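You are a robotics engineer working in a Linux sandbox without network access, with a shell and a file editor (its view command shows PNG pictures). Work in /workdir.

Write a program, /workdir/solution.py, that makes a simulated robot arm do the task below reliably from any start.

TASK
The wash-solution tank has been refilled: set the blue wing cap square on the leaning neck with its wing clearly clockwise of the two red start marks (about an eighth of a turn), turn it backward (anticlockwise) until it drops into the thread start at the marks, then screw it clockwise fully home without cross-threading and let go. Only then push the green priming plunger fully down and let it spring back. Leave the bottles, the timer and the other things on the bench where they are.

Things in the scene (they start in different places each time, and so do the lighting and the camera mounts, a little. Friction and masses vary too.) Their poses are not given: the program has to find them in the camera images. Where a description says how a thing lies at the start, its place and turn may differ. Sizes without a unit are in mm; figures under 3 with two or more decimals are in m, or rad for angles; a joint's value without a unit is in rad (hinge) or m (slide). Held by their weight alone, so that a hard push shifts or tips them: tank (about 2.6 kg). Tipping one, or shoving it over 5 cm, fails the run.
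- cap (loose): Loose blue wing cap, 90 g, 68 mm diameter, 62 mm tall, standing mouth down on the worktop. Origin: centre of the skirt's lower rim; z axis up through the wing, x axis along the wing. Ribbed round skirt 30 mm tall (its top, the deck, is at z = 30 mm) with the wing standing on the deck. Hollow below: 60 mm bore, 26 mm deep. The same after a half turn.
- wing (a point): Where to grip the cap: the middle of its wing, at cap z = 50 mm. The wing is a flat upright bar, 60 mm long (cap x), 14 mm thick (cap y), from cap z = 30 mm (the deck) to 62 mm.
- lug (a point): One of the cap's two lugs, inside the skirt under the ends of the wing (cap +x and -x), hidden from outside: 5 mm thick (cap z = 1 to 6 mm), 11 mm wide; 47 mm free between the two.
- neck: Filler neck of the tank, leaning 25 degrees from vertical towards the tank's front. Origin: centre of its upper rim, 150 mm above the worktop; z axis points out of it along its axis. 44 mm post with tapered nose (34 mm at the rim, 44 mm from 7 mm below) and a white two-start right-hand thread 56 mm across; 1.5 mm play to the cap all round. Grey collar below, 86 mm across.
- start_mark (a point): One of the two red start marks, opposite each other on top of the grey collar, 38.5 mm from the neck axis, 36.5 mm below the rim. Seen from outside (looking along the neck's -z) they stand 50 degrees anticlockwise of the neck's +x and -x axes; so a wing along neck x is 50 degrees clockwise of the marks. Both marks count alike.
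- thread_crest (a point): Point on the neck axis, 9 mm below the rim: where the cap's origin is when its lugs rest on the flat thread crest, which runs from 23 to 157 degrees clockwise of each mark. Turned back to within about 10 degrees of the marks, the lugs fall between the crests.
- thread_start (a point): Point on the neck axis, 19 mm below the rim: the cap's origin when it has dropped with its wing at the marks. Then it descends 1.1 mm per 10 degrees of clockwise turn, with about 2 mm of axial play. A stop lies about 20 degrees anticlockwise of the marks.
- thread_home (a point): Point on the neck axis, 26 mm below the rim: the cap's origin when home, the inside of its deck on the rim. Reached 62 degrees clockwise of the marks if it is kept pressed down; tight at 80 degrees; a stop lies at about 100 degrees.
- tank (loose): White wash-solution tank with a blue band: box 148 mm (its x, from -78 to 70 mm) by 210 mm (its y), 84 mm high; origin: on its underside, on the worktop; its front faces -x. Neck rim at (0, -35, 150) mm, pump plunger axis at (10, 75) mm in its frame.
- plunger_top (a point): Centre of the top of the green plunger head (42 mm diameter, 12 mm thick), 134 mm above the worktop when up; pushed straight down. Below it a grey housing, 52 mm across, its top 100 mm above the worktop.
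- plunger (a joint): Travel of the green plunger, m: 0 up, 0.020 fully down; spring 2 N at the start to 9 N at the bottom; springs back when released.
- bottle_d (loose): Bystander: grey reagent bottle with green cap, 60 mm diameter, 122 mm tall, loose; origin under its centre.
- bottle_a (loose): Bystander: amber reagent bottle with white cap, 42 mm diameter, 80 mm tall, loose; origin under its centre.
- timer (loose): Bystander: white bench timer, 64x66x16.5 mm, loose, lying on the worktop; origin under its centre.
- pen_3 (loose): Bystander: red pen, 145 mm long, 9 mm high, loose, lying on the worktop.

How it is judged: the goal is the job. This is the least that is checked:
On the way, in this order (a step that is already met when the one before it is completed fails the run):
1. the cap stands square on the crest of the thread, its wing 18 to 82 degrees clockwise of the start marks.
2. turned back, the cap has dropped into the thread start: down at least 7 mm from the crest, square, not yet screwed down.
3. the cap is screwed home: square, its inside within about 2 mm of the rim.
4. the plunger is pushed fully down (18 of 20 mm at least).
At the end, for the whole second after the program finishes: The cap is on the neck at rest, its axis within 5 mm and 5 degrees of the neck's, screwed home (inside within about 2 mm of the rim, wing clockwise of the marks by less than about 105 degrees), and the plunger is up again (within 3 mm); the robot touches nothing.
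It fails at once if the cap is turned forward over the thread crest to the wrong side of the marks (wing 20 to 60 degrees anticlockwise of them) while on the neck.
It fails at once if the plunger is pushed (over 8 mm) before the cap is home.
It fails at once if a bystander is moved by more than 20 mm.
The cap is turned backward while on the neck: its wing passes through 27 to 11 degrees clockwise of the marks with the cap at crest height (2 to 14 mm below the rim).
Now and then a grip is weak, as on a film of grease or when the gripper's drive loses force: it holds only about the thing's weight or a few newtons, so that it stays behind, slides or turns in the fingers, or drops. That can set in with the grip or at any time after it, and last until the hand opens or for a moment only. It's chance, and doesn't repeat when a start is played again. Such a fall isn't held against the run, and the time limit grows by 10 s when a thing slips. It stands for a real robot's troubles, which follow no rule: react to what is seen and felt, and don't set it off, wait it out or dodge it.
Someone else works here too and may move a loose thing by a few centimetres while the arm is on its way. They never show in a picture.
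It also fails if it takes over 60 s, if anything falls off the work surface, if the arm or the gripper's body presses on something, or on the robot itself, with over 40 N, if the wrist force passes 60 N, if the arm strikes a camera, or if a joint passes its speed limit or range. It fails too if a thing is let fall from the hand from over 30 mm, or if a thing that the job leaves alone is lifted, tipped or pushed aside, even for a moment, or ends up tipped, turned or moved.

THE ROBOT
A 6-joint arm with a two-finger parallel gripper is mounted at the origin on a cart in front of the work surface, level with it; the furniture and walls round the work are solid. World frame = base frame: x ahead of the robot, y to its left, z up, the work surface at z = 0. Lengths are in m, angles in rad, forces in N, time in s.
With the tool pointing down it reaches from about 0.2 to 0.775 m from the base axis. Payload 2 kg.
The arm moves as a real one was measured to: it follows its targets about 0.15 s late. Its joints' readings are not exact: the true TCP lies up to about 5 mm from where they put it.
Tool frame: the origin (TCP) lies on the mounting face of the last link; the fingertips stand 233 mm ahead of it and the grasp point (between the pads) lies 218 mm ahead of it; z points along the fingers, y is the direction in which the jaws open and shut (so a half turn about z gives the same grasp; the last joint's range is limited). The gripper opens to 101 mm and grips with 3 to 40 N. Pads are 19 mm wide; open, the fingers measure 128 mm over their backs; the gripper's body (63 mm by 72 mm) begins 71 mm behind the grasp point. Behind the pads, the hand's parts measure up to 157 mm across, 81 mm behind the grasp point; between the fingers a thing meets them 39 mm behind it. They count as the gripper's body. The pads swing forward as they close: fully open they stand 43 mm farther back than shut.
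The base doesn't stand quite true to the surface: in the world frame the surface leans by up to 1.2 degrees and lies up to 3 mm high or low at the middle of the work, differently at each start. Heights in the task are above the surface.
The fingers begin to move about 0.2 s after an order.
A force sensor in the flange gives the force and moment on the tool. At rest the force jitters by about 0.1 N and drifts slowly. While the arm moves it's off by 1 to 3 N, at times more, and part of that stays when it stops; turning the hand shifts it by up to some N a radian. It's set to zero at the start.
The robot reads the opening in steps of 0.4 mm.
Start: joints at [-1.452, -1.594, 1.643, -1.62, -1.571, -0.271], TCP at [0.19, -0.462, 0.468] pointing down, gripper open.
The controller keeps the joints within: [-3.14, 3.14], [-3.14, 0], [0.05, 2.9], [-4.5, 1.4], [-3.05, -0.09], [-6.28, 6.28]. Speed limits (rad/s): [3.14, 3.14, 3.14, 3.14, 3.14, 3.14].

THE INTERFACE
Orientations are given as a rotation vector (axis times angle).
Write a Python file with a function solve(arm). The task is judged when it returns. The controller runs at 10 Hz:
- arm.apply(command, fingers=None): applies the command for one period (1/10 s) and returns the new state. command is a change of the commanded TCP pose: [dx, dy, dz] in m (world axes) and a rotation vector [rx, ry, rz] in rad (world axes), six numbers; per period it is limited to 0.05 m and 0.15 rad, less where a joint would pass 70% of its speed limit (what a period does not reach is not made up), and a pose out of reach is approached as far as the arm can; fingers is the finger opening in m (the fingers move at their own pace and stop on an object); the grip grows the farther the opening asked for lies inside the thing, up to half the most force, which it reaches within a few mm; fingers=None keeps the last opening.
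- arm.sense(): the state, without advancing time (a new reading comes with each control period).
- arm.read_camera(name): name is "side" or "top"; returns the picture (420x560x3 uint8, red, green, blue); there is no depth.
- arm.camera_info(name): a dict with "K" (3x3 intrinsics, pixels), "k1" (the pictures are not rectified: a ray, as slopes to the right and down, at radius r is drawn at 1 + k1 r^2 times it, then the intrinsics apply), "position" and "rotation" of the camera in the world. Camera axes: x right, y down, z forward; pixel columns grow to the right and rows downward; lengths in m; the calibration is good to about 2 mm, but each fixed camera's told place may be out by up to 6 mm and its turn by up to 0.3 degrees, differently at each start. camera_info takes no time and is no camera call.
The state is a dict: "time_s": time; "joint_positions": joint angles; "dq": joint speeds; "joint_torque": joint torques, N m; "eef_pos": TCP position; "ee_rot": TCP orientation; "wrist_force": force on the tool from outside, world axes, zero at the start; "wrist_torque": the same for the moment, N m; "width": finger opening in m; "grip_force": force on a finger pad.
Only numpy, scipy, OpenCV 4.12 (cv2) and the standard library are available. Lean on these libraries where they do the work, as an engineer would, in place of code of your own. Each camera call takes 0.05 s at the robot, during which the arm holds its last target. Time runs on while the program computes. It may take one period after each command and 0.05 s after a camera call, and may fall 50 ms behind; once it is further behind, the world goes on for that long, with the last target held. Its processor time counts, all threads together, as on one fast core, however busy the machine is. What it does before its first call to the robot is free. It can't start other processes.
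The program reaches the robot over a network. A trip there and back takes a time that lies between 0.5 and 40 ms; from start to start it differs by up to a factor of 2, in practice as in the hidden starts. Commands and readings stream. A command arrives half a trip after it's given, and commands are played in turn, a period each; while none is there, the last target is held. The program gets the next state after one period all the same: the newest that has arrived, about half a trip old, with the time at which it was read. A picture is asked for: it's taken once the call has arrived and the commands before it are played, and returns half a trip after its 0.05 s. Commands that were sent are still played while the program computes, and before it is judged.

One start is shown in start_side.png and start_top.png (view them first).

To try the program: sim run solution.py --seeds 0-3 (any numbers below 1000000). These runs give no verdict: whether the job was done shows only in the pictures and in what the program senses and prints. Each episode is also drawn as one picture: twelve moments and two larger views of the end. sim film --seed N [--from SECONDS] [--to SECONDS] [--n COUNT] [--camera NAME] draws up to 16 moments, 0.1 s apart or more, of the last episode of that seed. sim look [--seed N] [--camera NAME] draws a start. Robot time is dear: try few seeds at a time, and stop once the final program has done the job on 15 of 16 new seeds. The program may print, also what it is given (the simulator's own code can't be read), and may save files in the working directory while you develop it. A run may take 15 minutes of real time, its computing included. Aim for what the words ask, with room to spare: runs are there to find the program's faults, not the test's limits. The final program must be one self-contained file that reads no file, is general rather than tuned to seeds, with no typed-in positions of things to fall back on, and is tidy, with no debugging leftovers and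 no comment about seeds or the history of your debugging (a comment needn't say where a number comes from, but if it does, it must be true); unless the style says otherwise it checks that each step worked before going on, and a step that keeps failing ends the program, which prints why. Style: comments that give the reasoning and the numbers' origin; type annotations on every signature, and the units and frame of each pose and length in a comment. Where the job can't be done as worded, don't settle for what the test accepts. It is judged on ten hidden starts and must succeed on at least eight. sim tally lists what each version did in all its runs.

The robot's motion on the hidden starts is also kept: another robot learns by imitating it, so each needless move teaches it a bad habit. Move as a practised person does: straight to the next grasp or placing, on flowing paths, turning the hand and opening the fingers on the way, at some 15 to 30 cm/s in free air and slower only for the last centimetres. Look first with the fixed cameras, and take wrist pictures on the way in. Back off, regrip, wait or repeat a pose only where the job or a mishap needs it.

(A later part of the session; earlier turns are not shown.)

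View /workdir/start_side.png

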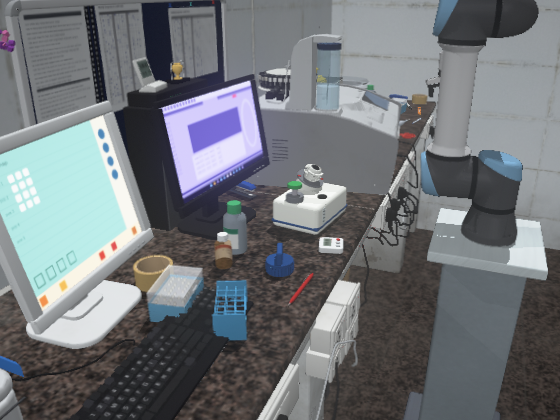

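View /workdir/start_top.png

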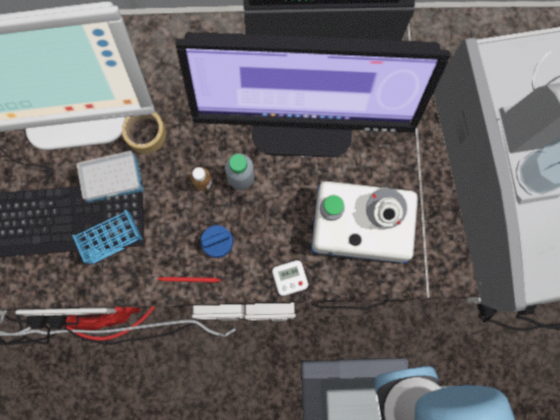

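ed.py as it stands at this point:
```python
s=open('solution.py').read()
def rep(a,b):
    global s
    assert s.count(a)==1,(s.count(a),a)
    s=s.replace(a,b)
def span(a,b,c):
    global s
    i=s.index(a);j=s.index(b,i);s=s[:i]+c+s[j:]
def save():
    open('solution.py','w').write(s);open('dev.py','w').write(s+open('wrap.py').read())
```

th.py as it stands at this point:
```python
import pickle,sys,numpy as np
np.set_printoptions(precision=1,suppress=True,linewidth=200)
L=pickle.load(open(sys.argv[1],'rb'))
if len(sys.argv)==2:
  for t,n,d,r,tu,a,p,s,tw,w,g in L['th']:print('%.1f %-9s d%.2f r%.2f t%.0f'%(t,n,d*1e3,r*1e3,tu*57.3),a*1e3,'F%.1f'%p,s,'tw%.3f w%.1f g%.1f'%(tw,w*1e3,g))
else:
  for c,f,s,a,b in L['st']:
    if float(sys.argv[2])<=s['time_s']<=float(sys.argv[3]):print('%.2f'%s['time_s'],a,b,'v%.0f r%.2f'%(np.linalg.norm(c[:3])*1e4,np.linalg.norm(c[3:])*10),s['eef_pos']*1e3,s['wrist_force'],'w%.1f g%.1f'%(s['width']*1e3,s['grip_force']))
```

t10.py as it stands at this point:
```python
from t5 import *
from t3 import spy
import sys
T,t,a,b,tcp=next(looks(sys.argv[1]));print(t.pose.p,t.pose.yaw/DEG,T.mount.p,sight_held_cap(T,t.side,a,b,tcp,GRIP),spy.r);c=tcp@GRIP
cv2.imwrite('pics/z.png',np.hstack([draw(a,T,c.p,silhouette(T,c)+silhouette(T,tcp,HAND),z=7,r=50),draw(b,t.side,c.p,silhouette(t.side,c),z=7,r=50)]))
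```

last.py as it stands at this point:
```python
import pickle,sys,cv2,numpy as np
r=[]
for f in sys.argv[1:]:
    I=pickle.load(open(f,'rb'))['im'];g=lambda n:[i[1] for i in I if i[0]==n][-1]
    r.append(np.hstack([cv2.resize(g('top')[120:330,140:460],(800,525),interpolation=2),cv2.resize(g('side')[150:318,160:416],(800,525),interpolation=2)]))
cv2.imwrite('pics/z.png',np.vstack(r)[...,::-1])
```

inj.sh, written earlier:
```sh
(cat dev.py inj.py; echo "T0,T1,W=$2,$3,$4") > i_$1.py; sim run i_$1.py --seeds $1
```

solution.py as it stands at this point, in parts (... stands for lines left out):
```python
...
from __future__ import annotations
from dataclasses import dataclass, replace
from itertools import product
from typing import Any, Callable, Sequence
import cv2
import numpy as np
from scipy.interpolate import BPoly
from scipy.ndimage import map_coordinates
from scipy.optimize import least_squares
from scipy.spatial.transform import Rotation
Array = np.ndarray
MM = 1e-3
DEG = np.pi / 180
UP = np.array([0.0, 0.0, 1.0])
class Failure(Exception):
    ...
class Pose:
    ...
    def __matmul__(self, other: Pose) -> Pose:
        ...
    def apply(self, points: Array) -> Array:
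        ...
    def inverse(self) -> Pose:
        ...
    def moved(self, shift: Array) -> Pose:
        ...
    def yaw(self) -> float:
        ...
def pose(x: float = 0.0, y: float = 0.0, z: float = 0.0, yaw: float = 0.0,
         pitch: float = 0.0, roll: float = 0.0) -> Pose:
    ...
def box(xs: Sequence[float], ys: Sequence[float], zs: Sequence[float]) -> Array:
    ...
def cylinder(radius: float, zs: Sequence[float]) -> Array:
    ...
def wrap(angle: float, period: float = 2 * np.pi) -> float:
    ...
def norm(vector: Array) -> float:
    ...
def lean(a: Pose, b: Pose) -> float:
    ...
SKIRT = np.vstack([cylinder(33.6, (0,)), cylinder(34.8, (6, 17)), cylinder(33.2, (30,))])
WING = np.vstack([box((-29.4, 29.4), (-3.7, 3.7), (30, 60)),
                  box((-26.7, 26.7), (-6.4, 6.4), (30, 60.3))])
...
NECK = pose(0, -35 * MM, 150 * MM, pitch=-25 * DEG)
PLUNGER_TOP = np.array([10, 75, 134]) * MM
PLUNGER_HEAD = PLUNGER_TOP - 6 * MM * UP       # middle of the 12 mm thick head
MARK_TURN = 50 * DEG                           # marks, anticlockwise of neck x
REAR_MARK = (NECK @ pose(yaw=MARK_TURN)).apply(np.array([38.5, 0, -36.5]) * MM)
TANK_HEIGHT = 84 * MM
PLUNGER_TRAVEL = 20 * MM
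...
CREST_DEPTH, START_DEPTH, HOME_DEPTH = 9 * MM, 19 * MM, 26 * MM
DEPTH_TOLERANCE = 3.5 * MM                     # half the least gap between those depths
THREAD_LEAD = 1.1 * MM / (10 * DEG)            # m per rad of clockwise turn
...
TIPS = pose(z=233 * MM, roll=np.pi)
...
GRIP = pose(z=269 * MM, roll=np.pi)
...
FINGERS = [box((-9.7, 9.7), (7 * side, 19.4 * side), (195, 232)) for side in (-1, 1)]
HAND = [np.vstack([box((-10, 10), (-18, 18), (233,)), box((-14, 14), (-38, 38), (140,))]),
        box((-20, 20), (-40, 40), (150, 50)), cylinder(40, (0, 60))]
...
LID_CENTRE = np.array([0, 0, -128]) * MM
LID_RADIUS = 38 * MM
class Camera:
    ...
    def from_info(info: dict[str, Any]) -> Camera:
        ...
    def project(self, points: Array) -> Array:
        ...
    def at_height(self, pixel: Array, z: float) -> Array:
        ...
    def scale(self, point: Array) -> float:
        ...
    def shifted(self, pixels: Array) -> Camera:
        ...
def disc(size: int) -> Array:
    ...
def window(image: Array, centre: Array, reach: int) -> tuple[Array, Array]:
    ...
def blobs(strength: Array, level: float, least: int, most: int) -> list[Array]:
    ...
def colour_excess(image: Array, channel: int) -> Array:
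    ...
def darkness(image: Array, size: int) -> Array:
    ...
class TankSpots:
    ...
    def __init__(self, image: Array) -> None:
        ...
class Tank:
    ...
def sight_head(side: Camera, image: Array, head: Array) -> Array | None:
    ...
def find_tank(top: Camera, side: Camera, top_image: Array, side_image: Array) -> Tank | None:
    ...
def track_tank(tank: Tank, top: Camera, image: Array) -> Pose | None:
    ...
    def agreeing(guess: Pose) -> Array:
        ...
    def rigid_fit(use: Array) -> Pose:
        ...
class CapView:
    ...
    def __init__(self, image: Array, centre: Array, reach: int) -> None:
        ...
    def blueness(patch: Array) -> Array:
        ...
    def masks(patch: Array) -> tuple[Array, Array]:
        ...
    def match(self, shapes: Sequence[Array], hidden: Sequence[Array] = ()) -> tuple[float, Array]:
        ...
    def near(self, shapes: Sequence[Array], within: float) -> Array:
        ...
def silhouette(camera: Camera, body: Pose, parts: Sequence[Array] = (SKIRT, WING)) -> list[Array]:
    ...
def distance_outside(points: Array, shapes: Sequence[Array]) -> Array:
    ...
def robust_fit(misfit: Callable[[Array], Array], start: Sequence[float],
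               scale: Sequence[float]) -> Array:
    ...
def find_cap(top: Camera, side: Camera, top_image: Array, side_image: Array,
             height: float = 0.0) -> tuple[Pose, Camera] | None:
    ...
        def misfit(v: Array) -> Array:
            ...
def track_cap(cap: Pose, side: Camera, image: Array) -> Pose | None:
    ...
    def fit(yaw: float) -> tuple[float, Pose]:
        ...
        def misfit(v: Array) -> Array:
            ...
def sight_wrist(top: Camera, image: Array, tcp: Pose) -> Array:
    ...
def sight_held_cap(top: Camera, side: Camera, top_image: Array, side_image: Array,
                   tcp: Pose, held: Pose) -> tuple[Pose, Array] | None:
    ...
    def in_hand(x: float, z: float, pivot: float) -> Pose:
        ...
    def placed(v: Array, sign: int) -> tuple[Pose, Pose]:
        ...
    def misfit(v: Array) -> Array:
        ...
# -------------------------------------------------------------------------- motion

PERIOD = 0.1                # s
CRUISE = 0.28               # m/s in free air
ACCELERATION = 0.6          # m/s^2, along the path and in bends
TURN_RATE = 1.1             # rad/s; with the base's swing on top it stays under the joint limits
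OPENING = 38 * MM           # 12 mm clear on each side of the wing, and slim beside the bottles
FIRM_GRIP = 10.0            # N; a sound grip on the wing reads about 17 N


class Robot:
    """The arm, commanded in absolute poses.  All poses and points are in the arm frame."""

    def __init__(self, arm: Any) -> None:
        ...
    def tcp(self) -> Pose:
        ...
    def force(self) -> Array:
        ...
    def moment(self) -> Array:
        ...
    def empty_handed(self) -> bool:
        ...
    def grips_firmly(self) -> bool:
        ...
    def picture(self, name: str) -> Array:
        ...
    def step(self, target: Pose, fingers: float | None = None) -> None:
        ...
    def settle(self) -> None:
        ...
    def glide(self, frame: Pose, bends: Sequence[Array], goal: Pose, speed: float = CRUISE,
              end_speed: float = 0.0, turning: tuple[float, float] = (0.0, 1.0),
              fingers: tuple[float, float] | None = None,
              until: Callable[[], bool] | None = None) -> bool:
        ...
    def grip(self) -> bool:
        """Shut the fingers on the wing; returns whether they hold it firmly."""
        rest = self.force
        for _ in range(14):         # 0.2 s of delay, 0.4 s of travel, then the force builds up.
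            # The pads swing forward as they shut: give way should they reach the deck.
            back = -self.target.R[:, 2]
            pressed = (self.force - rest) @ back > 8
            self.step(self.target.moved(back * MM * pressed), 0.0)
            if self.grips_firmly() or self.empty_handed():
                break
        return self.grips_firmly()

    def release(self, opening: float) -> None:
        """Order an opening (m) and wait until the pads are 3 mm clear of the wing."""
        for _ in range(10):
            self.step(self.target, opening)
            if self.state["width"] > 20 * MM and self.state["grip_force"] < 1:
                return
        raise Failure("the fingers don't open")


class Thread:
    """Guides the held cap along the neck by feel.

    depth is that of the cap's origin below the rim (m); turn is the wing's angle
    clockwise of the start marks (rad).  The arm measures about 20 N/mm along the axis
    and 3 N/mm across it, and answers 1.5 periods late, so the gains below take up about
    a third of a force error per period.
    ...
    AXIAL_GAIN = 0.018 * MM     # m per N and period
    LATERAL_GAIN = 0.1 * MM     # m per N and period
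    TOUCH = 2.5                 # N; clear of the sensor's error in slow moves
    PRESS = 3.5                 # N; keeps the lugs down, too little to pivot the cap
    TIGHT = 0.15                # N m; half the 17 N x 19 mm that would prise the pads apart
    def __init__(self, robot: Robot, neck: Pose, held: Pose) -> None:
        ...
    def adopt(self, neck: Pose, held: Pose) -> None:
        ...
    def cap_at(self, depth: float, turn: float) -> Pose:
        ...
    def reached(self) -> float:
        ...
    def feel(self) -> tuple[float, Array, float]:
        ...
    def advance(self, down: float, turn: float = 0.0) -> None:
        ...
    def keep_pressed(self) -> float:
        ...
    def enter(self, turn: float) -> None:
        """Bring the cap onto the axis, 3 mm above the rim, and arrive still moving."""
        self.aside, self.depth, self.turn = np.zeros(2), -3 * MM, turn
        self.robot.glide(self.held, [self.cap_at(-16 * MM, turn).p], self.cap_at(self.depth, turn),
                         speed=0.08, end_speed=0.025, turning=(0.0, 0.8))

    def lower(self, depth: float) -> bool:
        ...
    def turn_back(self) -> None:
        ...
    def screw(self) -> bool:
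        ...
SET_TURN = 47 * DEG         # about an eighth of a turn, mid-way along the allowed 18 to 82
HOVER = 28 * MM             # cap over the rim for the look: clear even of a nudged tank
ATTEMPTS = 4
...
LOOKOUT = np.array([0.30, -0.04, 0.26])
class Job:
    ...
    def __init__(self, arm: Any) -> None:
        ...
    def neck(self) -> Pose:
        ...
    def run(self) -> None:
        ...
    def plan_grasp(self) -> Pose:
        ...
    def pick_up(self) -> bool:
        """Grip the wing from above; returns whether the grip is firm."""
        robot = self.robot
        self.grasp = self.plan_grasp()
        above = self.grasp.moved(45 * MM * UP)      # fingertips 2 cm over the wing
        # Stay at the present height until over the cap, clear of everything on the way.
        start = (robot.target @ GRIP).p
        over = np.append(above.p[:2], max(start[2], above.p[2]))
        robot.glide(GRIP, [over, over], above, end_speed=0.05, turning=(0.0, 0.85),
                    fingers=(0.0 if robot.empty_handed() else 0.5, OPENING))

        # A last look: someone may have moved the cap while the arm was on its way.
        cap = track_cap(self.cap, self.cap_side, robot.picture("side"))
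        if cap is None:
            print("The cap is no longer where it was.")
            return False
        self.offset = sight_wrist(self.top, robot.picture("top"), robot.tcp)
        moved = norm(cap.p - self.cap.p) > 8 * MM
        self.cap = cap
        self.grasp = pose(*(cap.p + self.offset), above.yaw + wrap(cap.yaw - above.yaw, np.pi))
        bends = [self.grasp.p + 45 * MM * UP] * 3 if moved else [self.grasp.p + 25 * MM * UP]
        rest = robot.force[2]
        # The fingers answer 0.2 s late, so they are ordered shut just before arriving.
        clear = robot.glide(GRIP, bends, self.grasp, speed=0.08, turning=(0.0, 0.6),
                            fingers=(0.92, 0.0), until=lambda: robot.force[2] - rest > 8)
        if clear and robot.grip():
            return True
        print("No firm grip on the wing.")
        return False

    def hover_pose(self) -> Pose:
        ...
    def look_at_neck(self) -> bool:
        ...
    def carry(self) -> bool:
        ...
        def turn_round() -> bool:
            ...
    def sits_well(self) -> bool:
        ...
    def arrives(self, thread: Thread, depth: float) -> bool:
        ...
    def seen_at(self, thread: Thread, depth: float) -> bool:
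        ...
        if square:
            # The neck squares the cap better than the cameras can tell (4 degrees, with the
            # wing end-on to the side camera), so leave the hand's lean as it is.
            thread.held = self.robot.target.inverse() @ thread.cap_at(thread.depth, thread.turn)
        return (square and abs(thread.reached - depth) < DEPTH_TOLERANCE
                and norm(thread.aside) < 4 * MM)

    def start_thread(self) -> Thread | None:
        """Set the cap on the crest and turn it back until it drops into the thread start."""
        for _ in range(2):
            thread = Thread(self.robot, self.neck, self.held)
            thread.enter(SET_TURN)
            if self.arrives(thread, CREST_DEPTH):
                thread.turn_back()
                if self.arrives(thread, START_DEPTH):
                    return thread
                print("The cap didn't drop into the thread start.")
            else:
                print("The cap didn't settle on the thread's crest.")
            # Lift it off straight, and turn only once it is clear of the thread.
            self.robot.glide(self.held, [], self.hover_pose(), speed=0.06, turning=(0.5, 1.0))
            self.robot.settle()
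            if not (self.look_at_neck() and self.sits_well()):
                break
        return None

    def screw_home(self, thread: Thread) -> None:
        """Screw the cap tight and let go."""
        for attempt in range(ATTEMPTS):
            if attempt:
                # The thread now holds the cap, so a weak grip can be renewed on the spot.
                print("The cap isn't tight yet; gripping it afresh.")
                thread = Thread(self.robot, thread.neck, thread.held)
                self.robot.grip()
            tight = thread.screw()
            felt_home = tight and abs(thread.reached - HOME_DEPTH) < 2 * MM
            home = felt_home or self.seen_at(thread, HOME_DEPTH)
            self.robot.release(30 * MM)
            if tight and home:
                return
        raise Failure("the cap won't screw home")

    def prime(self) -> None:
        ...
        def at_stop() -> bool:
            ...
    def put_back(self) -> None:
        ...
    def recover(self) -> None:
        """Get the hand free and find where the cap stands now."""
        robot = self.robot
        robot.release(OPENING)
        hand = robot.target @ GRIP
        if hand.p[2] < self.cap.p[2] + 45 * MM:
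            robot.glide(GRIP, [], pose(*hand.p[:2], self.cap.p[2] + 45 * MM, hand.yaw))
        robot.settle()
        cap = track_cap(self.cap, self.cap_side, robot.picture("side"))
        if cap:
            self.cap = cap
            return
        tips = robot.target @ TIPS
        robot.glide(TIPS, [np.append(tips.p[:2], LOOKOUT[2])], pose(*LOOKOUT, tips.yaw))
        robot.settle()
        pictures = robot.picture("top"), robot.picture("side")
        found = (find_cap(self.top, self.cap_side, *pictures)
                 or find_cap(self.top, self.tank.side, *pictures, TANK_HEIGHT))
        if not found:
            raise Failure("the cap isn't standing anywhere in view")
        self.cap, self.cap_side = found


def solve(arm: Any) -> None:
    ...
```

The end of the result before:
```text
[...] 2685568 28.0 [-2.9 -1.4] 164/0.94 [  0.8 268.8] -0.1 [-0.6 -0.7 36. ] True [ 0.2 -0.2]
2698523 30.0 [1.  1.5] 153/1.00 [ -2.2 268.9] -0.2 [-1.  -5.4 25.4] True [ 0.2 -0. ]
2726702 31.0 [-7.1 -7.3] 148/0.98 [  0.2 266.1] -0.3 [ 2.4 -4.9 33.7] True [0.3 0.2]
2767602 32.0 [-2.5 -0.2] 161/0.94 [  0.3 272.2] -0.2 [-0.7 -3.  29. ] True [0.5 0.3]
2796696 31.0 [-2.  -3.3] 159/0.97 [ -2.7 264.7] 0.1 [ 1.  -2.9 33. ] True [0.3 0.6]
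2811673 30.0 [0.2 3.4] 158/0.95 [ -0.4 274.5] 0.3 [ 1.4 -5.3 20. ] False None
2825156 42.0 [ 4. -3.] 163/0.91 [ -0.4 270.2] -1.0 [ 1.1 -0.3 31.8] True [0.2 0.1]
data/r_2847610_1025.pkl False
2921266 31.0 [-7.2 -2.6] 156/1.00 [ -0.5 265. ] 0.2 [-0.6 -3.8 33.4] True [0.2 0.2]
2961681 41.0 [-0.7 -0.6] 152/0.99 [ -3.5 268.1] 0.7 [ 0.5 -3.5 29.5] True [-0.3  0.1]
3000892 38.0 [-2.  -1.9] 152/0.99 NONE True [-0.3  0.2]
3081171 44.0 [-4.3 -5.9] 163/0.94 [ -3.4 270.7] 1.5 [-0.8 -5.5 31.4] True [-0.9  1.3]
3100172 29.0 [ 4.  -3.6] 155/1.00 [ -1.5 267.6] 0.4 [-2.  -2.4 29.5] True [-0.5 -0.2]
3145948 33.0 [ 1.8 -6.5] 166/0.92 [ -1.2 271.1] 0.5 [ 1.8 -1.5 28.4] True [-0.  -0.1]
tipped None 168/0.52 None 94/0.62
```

```bash
cd /workdir; python3 - <<'E'
from ed import *
span("    def release(","class Thread",'''    def release(self) -> None:
        """Open the fingers and wait until each pad is 3 mm clear of the wing."""
        clear = min(max(self.state["width"], 14 * MM) + 6 * MM, OPENING - 2 * MM)
        for _ in range(15):
            self.step(self.target, OPENING)
            if self.state["width"] > clear:
                return
        raise Failure("the fingers don't open")


''')
rep("self.robot.release(30 * MM)","self.robot.release()");rep("robot.release(OPENING)","robot.release()")
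rep('''end_speed=0.025, turning=(0.0, 0.8))
''','''end_speed=0.025, turning=(0.0, 0.8),
                         until=lambda: self.feel()[0] > BUMP)
        self.adopt(self.neck, self.held)
''')
rep("robot.force[2] - rest > 8)","robot.force[2] - rest > BUMP)");rep("@ back > 8","@ back > BUMP");rep("rest > 6)","rest > BUMP)")
rep("FIRM_GRIP = 10.0 ","BUMP = 7.0                  # N; an unplanned touch, clear of the sensor's 3 N error on the move\nFIRM_GRIP = 10.0 ")
span("    def start_thread","    def screw_home",'''    def drops(self, thread: Thread) -> bool:
        """Turn the cap back from the crest; returns whether it went into the thread start."""
        thread.turn_back()
        if not self.robot.grips_firmly():
            # A weak grip lets the wing lag.  The neck carries the cap by now, so the grip
            # can be renewed on the spot, and the shutting pads finish the turn.
            print("The grip has weakened; gripping the cap afresh.")
            self.robot.release()
            self.robot.grip()
            if self.seen_at(thread, START_DEPTH):
                return True
        return self.arrives(thread, START_DEPTH)

    def start_thread(self) -> Thread | None:
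        """Set the cap on the crest and turn it back until it drops into the thread start."""
        robot = self.robot
        for _ in range(2):
            thread = Thread(robot, self.neck, self.held)
            thread.enter(SET_TURN)
            if not self.arrives(thread, CREST_DEPTH):
                print("The cap didn't settle on the thread's crest.")
            elif not self.drops(thread):
                print("The cap didn't drop into the thread start.")
            else:
                return thread
            # Lift it straight off and measure again.
            off = robot.target.moved(self.neck.R[:, 2] * (thread.depth + HOVER))
            robot.glide(pose(), [], off, speed=0.08)
            robot.settle()
            if robot.empty_handed() or not (self.look_at_neck() and self.sits_well()):
                break
        return None

''')
rep("# The thread now holds the cap, so a weak grip can be renewed on the spot.","# The thread holds the cap while a weak grip is renewed.")
save()
E
sh inj.sh 20 4.4 60 0.0139 | grep -v drawn; sh inj.sh 21 1.9 60 0.0141 | grep -v drawn
(cat dev.py; cat <<'E'
_i=Job.__init__
def _j(s,a):
    _i(s,a);s.tank=replace(s.tank,pose=s.tank.pose@pose(.022,-.02,0,.1))
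Job.__init__=_j
_c=Job.carry
def _d(s):
    r=_c(s);s.offset=s.offset+np.array([-.002,.0035,0]);return r
Job.carry=_d
E
) > i_x.py; sim run i_x.py --seeds 22 | grep -v drawn
```

```text
seed 20: ran (20.85 s, 0.11 s of it while the program computed)
  peaks (forces smoothed over 0.04 s; joint_speed as a share of its limit): {'wrist_N': 21.85, 'joint_speed': 0.37}; upsets: ['cap was moved 26 mm at 3.4 s']
  printed:
    look 9.0 True held [ -0.8 275.4] piv 0.4 off [-2.6  8.6  0.5] cap [ 1.3 -5.4 19.9] [0.4 0. ] dtank 0.0
    lower True 8.3 [-0.  0.]; The grip has weakened; gripping the cap afresh.
    look 12.6 True held [ -1.7 287.3] piv -1.7 off [-2.   7.7  0.2] cap [ -0.5   0.1 -20. ] [-1.4 -1.6] dtank 0.0
    screw True 81.7 deg 26.0 [-0.8  0.3]
    The cap is screwed home and the pump is primed.
    data/r_2811673_1954.pkl
1 run
seed 21: ran (17.82 s, 0.05 s of it while the program computed)
  peaks (forces smoothed over 0.04 s; joint_speed as a share of its limit): {'wrist_N': 5.63, 'joint_speed': 0.25}
  printed:
    look 8.1 False held [  0. 269.] piv 0.0 off [-10.   -3.8   0. ] cap [-0. -0. 28.] [0. 0.] dtank 0.0
    The cap doesn't sit well in the fingers.
    Stopped: the cap isn't standing anywhere in view.
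    data/r_3161693_1651.pkl
1 run
seed 22: ran (26.67 s, 0.17 s of it while the program computed)
  peaks (forces smoothed over 0.04 s; joint_speed as a share of its limit): {'wrist_N': 18.77, 'joint_speed': 0.55}
  printed:
    The grip on the cap gave way.
    look 12.3 True held [ -4.8 275.4] piv 3.8 off [ 0.8  4.5 -3.1] cap [ 19.  -25.7  13.9] [ 3.9 -1.8] dtank 29.7
    look 13.3 True held [ -4.8 275. ] piv 3.2 off [ 0.6  4.4 -3.3] cap [ 0.1  0.1 28.4] [-0.6 -0. ] dtank 0.0
    lower True 8.3 [ 0. -0.]; lower True 18.8 [ 2.3 -2.4]; screw True 81.7 deg 25.8 [ 2.  -2.8]
    The cap is screwed home and the pump is primed.
    data/r_3056199_2536.pkl
1 run
```

```bash
cd /workdir; python3 th.py data/r_3056199_2536.pkl 4.2 10.2;python3 th.py data/r_3056199_2536.pkl | sed -n 8,62p; python3 th.py data/r_3161693_1651.pkl 7 8.2; python3 t10.py data/r_3161693_1651.pkl
```

View /workdir/pics/z.png

```text
4.20 glide pick_up v79 r0.00 [478.7 370.6 330.5] [-0.3 -0.3 -0.3] w38.2 g0.0
4.43 glide pick_up v65 r0.00 [478.7 370.9 314.6] [-0.1 -0.4  0.4] w38.2 g0.0
4.53 glide pick_up v73 r0.00 [478.7 371.  310.2] [0.1 0.6 0.9] w38.2 g0.0
4.63 glide pick_up v73 r0.00 [478.7 371.1 303.8] [0.6 0.1 0.7] w38.2 g0.0
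4.73 glide pick_up v73 r0.00 [478.7 371.2 296.7] [-0.  -0.1  0.4] w38.2 g0.0
4.83 glide pick_up v73 r0.00 [478.8 371.3 289.5] [-0.2  0.3  1. ] w38.2 g0.0
4.93 glide pick_up v68 r0.00 [478.8 371.3 282.3] [ 0.2  0.5 -0.2] w38.2 g0.0
5.03 glide pick_up v25 r0.00 [478.8 371.3 275.5] [ 0.5 -0.4 -0.1] w38.2 g0.0
5.13 grip pick_up v0 r0.00 [478.8 371.3 271.2] [ 0.1 -0.1 -0.5] w28.8 g0.0
5.23 grip pick_up v0 r0.00 [478.7 371.3 269.5] [-0.6 -0.4 -0.3] w16.2 g0.0
5.33 grip pick_up v0 r0.00 [478.8 371.4 269.6] [-0.4 -0.7  6.1] w13.3 g17.9
5.43 glide carry v29 r0.00 [478.8 371.4 269.6] [-0.8 -1.   2.1] w13.3 g17.2
5.53 glide carry v86 r0.00 [478.7 371.3 271.1] [ 0.6  0.1 -0.5] w13.7 g3.6
5.63 settle put_back v0 r0.00 [478.8 371.3 276.3] [ 0.2 -0.3  0.5] w13.7 g3.0
5.73 settle put_back v0 r0.00 [478.8 371.3 279.5] [ 0.6 -0.4 -0.2] w13.7 g3.0
5.83 settle put_back v0 r0.00 [478.8 371.3 280.3] [ 0.4 -0.4 -0.4] w13.7 g2.9
5.93 glide put_back v13 r0.00 [478.7 371.3 280.4] [ 0.4 -0.5 -0.2] w13.7 g3.0
6.03 glide put_back v15 r0.00 [478.8 371.3 279.7] [ 0.  -0.5  0.3] w13.7 g3.7
6.13 glide put_back v15 r0.00 [478.8 371.3 278.5] [ 0.  -0.3  0.4] w14.0 g3.4
6.23 glide put_back v15 r0.00 [478.8 371.3 277.1] [ 0.1 -0.5  0.7] w14.0 g3.3
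6.33 glide put_back v15 r0.00 [478.8 371.3 275.6] [ 0.3 -0.5  1.2] w14.0 g3.3
6.43 glide put_back v15 r0.00 [478.7 371.3 274.1] [0.  0.  0.8] w14.0 g3.3
6.53 glide put_back v15 r0.00 [478.7 371.3 272.6] [-0.1 -0.5  0.7] w14.0 g3.3
6.63 glide put_back v13 r0.00 [478.7 371.3 271.1] [ 0.  -0.9  1. ] w14.0 g3.3
6.73 release recover v0 r0.00 [478.7 371.3 269.8] [ 0.1 -0.6  0.8] w14.0 g3.3
6.83 release recover v0 r0.00 [478.7 371.3 269.2] [ 0.1 -0.7  0.8] w14.0 g3.3
6.93 release recover v0 r0.00 [478.7 371.3 269.1] [ 0.3 -0.6  0.4] w23.4 g0.0
7.03 glide recover v25 r0.00 [478.7 371.3 269.1] [-0.1 -0.3  0.1] w36.0 g0.0
7.13 glide recover v75 r0.00 [478.7 371.3 270.8] [ 0.  -0.4 -0.1] w38.2 g0.0
7.23 glide recover v125 r0.00 [478.7 371.3 276. ] [ 0.3 -0.3 -0.8] w38.2 g0.0
7.33 glide recover v125 r0.00 [478.8 371.4 285.6] [ 0.2 -0.3  0.6] w38.2 g0.0
7.43 glide recover v75 r0.00 [478.9 371.4 297.2] [-0.5 -0.3 -1. ] w38.2 g0.0
7.53 glide recover v25 r0.00 [478.8 371.4 306.5] [-0.6 -0.4  0.9] w38.2 g0.0
7.63 settle recover v0 r0.00 [478.8 371.4 311.6] [-0.1  0.1  0.6] w38.2 g0.0
7.73 settle recover v0 r0.00 [478.7 371.4 313.4] [-0.1  0.4 -0.3] w38.2 g0.0
7.83 settle recover v0 r0.00 [478.7 371.3 313.9] [ 0.1  0.2 -0.2] w38.2 g0.0
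8.01 glide pick_up v20 r0.00 [478.7 371.4 314. ] [ 0.1 -0.2  0.2] w38.2 g0.0
8.11 glide pick_up v20 r0.00 [478.1 372.4 314. ] [-0.4 -0.2  0.1] w38.2 g0.0
8.34 glide pick_up v66 r0.00 [476.9 374.6 313.7] [ 0.4 -0.4  0.6] w38.2 g0.0
8.44 glide pick_up v73 r0.00 [477.3 374.1 310. ] [-0.3 -0.  -0.3] w38.2 g0.0
8.54 glide pick_up v73 r0.00 [478.  373.4 303.9] [-0.5 -1.5  0.4] w38.2 g0.0
8.64 glide pick_up v73 r0.00 [478.6 372.6 296.9] [0.5 0.4 0.5] w38.2 g0.0
8.74 glide pick_up v73 r0.00 [479.1 372.  289.6] [-0.7 -0.2  0.3] w38.2 g0.0
8.84 glide pick_up v68 r0.00 [479.4 371.6 282.4] [-0.  -1.2  1.1] w38.2 g0.0
8.94 glide pick_up v25 r0.00 [479.6 371.4 275.5] [ 0.8  0.  -0.1] w38.2 g0.0
9.04 grip pick_up v0 r0.00 [479.7 371.3 271.2] [ 0.1 -0.5 -0.7] w28.8 g0.0
9.14 grip pick_up v0 r0.00 [479.7 371.3 269.5] [ 0.1 -0.   0.5] w16.2 g0.0
9.24 grip pick_up v0 r0.00 [479.7 371.3 269.6] [-0.6 -0.1  6.3] w13.3 g17.6
9.34 glide carry v29 r0.00 [479.7 371.3 269.6] [-0.7 -0.7  3.9] w13.3 g17.1
9.44 glide carry v86 r0.00 [479.6 371.2 271.1] [ 1.8  0.5 -1.1] w13.3 g17.4
9.54 glide carry v144 r0.00 [479.7 371.2 277. ] [ 0.1  0.2 -2.2] w13.3 g15.1
9.64 glide carry v201 r0.00 [479.8 371.1 288.3] [ 0.7 -0.7 -2.4] w13.3 g14.0
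9.74 glide carry v257 r0.03 [480.  370.6 305.3] [-0.6 -0.6 -1.8] w13.3 g14.0
9.84 glide carry v268 r0.21 [480.2 368.7 327.6] [ 0.4 -0.8 -0.2] w13.3 g14.0
9.94 glide carry v239 r0.35 [479.7 364.1 352.4] [ 0.4 -0.2 -1.1] w13.3 g14.0
10.04 glide carry v235 r0.51 [478.3 356.  375.6] [0.2 0.1 0.8] w13.3 g14.0
10.14 glide carry v253 r0.71 [476.1 343.7 395.8] [ 2.   1.3 -0.4] w13.3 g14.0
14.6 lower     d8.22 r7.53 t47 [ 0. -0.] F-0.0 [ 0.1 -0.1] tw-0.007 w13.0 g20.0
14.7 lower     d8.72 r7.99 t47 [ 0. -0.] F2.2 [-0.2  0.4] tw-0.010 w13.3 g20.3
14.8 lower     d9.22 r8.28 t47 [ 0. -0.] F7.5 [-1.1  0.8] tw-0.015 w13.3 g21.0
14.9 turn_back d8.41 r8.45 t43 [-0.  0.] F11.3 [-2.4  1. ] tw-0.065 w13.3 g21.5
15.0 turn_back d8.27 r8.33 t39 [-0.2  0.1] F6.0 [-1.1 -0.5] tw-0.025 w13.3 g20.9
15.1 turn_back d8.22 r8.20 t35 [-0.2  0.1] F4.7 [-1.  -0.3] tw-0.035 w13.3 g20.7
15.2 turn_back d8.20 r8.13 t31 [-0.2  0.1] F3.8 [-0.9 -0.3] tw-0.045 w13.3 g20.6
15.3 turn_back d8.20 r8.11 t27 [-0.2  0.1] F3.4 [-0.8 -0.4] tw-0.027 w13.3 g20.5
15.4 turn_back d8.20 r8.09 t23 [-0.2  0.1] F4.2 [-0.8 -0.4] tw-0.026 w13.3 g20.5
15.5 turn_back d8.19 r8.10 t19 [-0.2  0.1] F3.8 [-0.8 -0.4] tw-0.022 w13.3 g20.5
15.6 turn_back d8.18 r8.10 t15 [-0.2  0.1] F3.7 [-0.8 -0.5] tw-0.020 w13.3 g20.5
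15.7 turn_back d8.18 r8.10 t11 [-0.2  0.1] F3.2 [-0.7 -0.5] tw-0.021 w13.3 g20.5
15.8 turn_back d8.18 r8.09 t7 [-0.2  0.1] F3.0 [-0.7 -0.5] tw-0.039 w13.3 g20.5
15.9 turn_back d8.19 r8.08 t3 [-0.2  0.1] F4.1 [-0.8 -0.5] tw-0.011 w13.3 g20.5
16.0 turn_back d8.18 r8.08 t0 [-0.2  0.1] F3.6 [-0.7 -0.6] tw-0.040 w13.3 g20.5
16.1 lower     d8.18 r8.08 t0 [-1.   0.7] F3.6 [-0.6 -0.8] tw-0.020 w13.3 g20.5
16.2 lower     d8.18 r8.05 t0 [-1.6  1.3] F2.8 [ 0.4 -1.4] tw0.004 w13.3 g20.5
16.3 lower     d8.19 r8.01 t0 [-2.2  1.7] F3.0 [ 1.1 -1.3] tw0.007 w13.3 g20.4
16.4 lower     d8.20 r8.01 t0 [-2.5  1.9] F3.0 [ 1.1 -1.2] tw0.011 w13.3 g20.4
16.5 lower     d8.21 r8.00 t0 [-2.5  2. ] F2.9 [ 1.1 -1.2] tw0.012 w13.3 g20.4
16.6 lower     d8.22 r8.00 t0 [-2.4  1.8] F3.5 [ 1.2 -1.2] tw0.012 w13.3 g20.4
16.7 lower     d8.20 r8.02 t0 [-2.   1.5] F3.7 [ 0.8 -0.7] tw-0.003 w13.3 g20.5
16.8 lower     d8.20 r8.04 t0 [-1.4  1. ] F4.8 [-0.5  0.4] tw-0.013 w13.3 g20.7
16.9 lower     d8.18 r8.03 t0 [-0.8  0.5] F4.7 [-0.5  0.3] tw-0.017 w13.3 g20.7
17.0 lower     d8.16 r8.02 t0 [-0.  -0.2] F4.4 [-0.5  0.3] tw-0.004 w13.3 g20.6
17.1 lower     d8.14 r8.02 t0 [ 0.8 -0.8] F4.3 [-0.4  0.2] tw-0.019 w13.3 g20.6
17.2 lower     d8.13 r8.02 t0 [ 1.4 -1.4] F4.2 [-0.4  0.3] tw-0.010 w13.3 g20.5
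17.3 lower     d8.11 r8.03 t0 [ 2.  -1.8] F3.1 [-0.3  0.1] tw-0.007 w13.3 g20.5
17.4 lower     d8.12 r8.06 t0 [ 2.3 -2.1] F1.9 [-0.1 -0.1] tw-0.003 w13.3 g20.3
17.5 lower     d8.72 r8.17 t0 [ 2.3 -2.1] F1.1 [ 0.1 -0.3] tw0.012 w13.0 g20.2
17.6 lower     d9.92 r8.57 t0 [ 2.3 -2.1] F0.3 [ 0.3 -1.1] tw0.006 w13.0 g20.0
17.7 lower     d11.72 r9.48 t0 [ 2.3 -2.1] F-0.1 [ 0.1 -1.2] tw-0.004 w13.0 g20.0
17.8 lower     d14.12 r11.02 t0 [ 2.3 -2.2] F0.5 [-0.4 -1.5] tw0.010 w13.0 g20.1
17.9 lower     d15.67 r12.97 t0 [ 2.3 -2.2] F0.3 [-0.3 -1.4] tw-0.005 w13.0 g20.1
18.0 lower     d16.60 r14.78 t0 [ 2.3 -2.3] F0.3 [-0.4 -1.4] tw-0.006 w13.0 g20.0
18.1 lower     d17.16 r15.99 t0 [ 2.3 -2.3] F-0.2 [-0.3 -1.3] tw-0.002 w13.0 g20.0
18.2 lower     d17.66 r16.85 t0 [ 2.3 -2.3] F0.1 [-0.3 -1.1] tw-0.006 w13.0 g20.0
18.3 lower     d18.16 r17.46 t0 [ 2.3 -2.4] F0.2 [-0.3 -1.1] tw-0.014 w13.0 g20.0
18.4 lower     d18.66 r17.98 t0 [ 2.3 -2.4] F0.2 [-0.4 -1.1] tw-0.017 w13.0 g20.0
18.5 lower     d19.16 r18.48 t0 [ 2.3 -2.4] F1.4 [-0.2 -0.6] tw-0.026 w13.0 g20.2
18.6 lower     d19.66 r18.80 t0 [ 2.3 -2.4] F6.5 [-1.3  1. ] tw-0.055 w13.3 g20.9
18.7 screw     d19.44 r19.04 t5 [ 2.2 -2.3] F10.5 [-1.6  1.6] tw-0.049 w13.3 g21.4
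18.8 screw     d19.81 r19.11 t9 [ 2.1 -2.3] F6.2 [-0.3 -1. ] tw-0.001 w13.3 g20.9
18.9 screw     d20.26 r19.46 t14 [ 2.1 -2.3] F3.3 [-0.4 -1.1] tw0.001 w13.3 g20.6
19.0 screw     d20.76 r19.92 t18 [ 2.1 -2.3] F3.5 [-0.4 -1. ] tw0.007 w13.3 g20.4
19.1 screw     d21.25 r20.42 t23 [ 2.1 -2.3] F3.3 [ 0.  -1.2] tw-0.004 w13.3 g20.4
19.2 screw     d21.75 r20.93 t27 [ 2.1 -2.3] F1.8 [-0.3 -0.8] tw0.008 w13.3 g20.3
19.3 screw     d22.28 r21.45 t32 [ 2.1 -2.3] F2.0 [-0.3 -1.5] tw0.022 w13.3 g20.3
19.4 screw     d22.80 r21.96 t36 [ 2.1 -2.3] F1.1 [-0.4 -1.6] tw-0.004 w13.3 g20.3
19.5 screw     d23.34 r22.50 t41 [ 2.1 -2.4] F2.2 [-0.4 -1.1] tw-0.006 w13.3 g20.3
19.6 screw     d23.86 r23.03 t45 [ 2.1 -2.4] F2.2 [-0.4 -1. ] tw0.011 w13.3 g20.3
19.7 screw     d24.37 r23.54 t50 [ 2.1 -2.4] F2.3 [-0.7 -1.3] tw0.011 w13.3 g20.3
19.8 screw     d24.89 r24.06 t54 [ 2.1 -2.5] F1.9 [-0.6 -0.9] tw0.001 w13.3 g20.3
19.9 screw     d25.41 r24.58 t59 [ 2.1 -2.5] F1.7 [-0.  -0.7] tw-0.014 w13.3 g20.3
20.0 screw     d25.83 r25.09 t63 [ 2.1 -2.5] F2.4 [-0.7 -0.9] tw0.027 w13.3 g20.3
7.06 step glide v247 r0.25 [454.4  67.9 440.9] [-0.1  0.9 -2.7] w13.3 g17.6
7.16 step glide v200 r0.07 [452.   43.7 436.8] [ 0.5  1.2 -1.1] w13.3 g17.6
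7.26 step glide v146 r0.00 [451.7  22.1 432.7] [ 0.2 -0.3 -2.1] w13.3 g17.6
7.36 step glide v87 r0.00 [452.8   5.1 428.4] [ 0.2 -0.9 -0.7] w13.3 g17.6
7.46 step glide v29 r0.00 [454.5  -6.  424.3] [ 0.1  0.2 -1.2] w13.3 g17.6
7.56 step settle v0 r0.00 [455.9 -11.2 421. ] [0.5 0.6 0.4] w14.0 g0.0
7.66 step settle v0 r0.00 [456.5 -12.8 419.7] [0.1 1.  0.4] w14.0 g0.0
7.76 step settle v0 r0.00 [456.6 -13.3 419.3] [-0.4  0.7  0.5] w14.0 g0.0
8.18 step glide v29 r0.00 [456.7 -13.4 419.3] [0.2 1.1 0.3] w14.0 g0.0
Traceback (most recent call last):
  File "/workdir/t10.py", line 4, in <module>
    T,t,a,b,tcp=next(looks(sys.argv[1]));print(t.pose.p,t.pose.yaw/DEG,T.mount.p,sight_held_cap(T,t.side,a,b,tcp,GRIP),spy.r);c=tcp@GRIP
                                                                                                                       ^^^^^
AttributeError: 'function' object has no attribute 'r'
```

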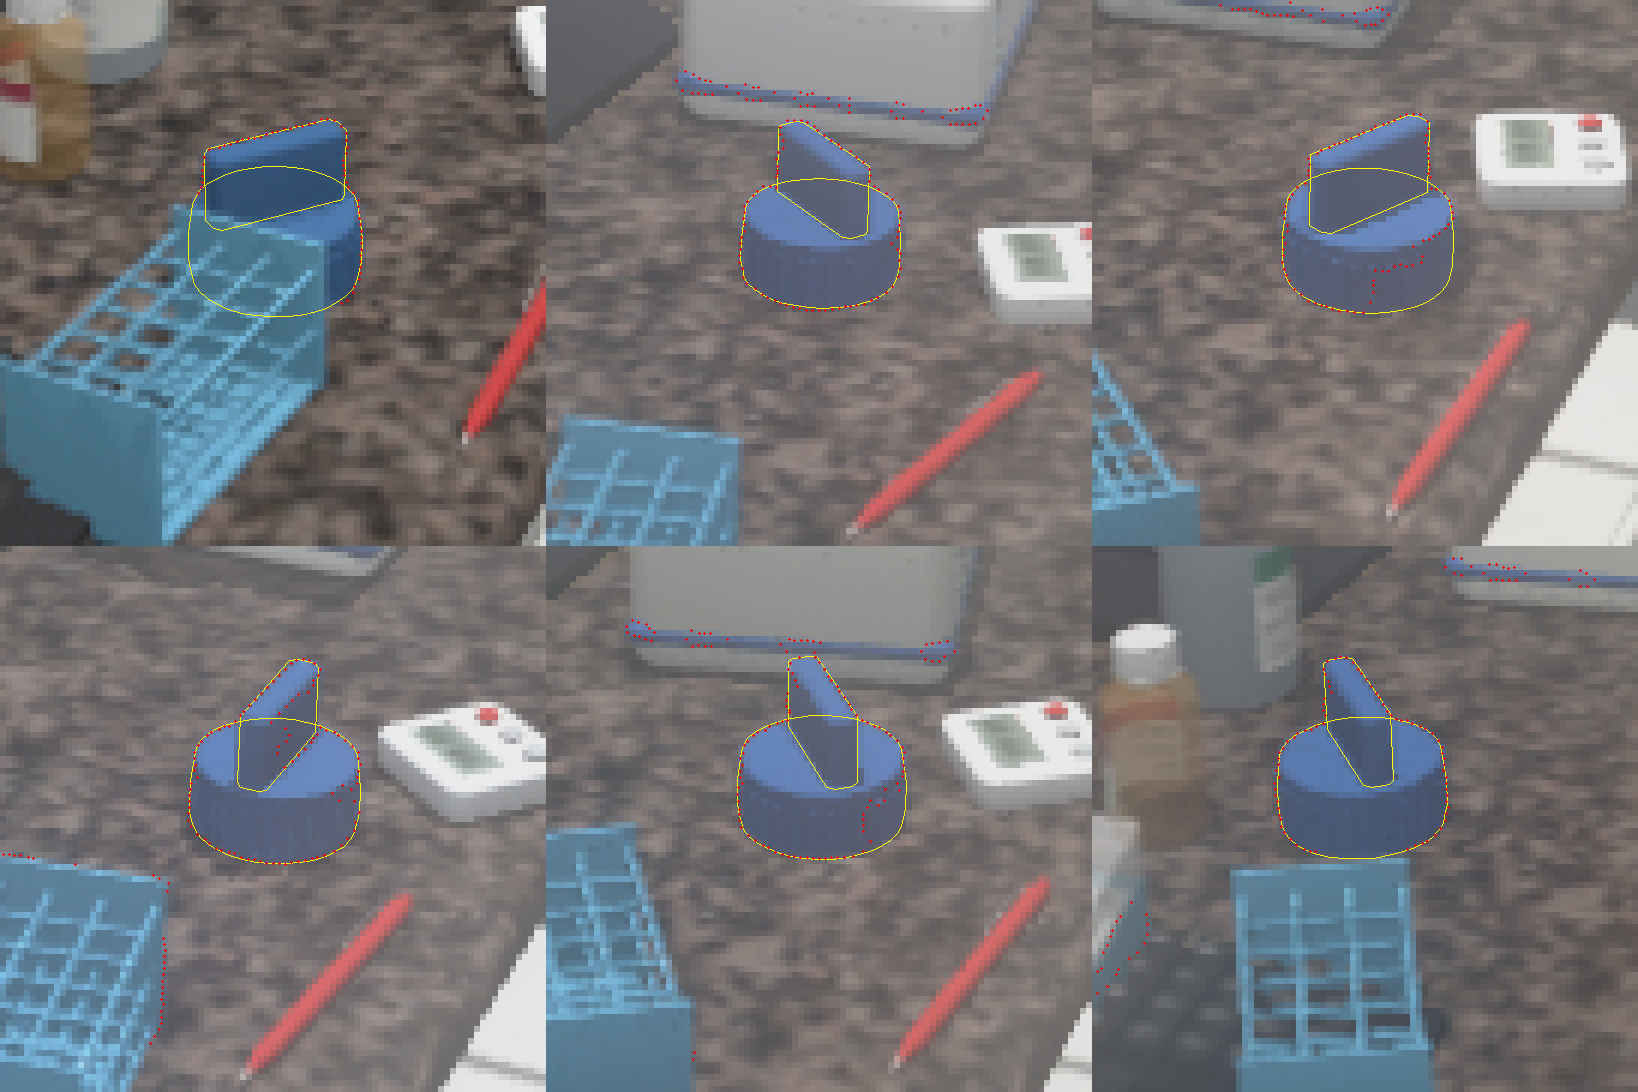

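```bash
cd /workdir; python3 last.py data/r_3161693_1651.pkl; python3 - <<'E'
import pickle,glob,os,numpy as np
for f in sorted(glob.glob('data/r_*'),key=os.path.getmtime):
    L=pickle.load(open(f,'rb'));g=np.array([s[2]['grip_force'] for s in L['st'] if s[4] in('carry','enter','a2')])
    if len(g):print(f[7:],g.min().round(1),np.median(g).round(1),end=' | ')
E
```

View /workdir/pics/z.png

```text
3145948_1879.pkl 17.3 17.4 | 2726702_2023.pkl 17.1 17.5 | 2921266_2426.pkl 17.3 17.7 | 2647856_2797.pkl 13.8 20.0 | 3100172_2760.pkl 16.7 17.2 | 2921266_1849.pkl 17.3 17.4 | 2685568_2035.pkl 17.1 17.3 | 3100172_1886.pkl 16.8 17.1 | 2726702_1908.pkl 17.1 17.3 | 2961681_1886.pkl 16.8 17.6 | 2796696_2098.pkl 17.2 17.3 | 2548897_1995.pkl 18.5 18.5 | 2665354_1799.pkl 17.8 17.8 | 3081171_1930.pkl 17.3 17.5 | 2698523_1859.pkl 17.2 17.3 | 2825156_1839.pkl 18.0 18.0 | 2569045_1882.pkl 18.2 18.2 | 2389208_1905.pkl 18.0 18.0 | 2811673_4736.pkl 17.3 17.3 | 3056199_2536.pkl 3.6 20.0 |
```

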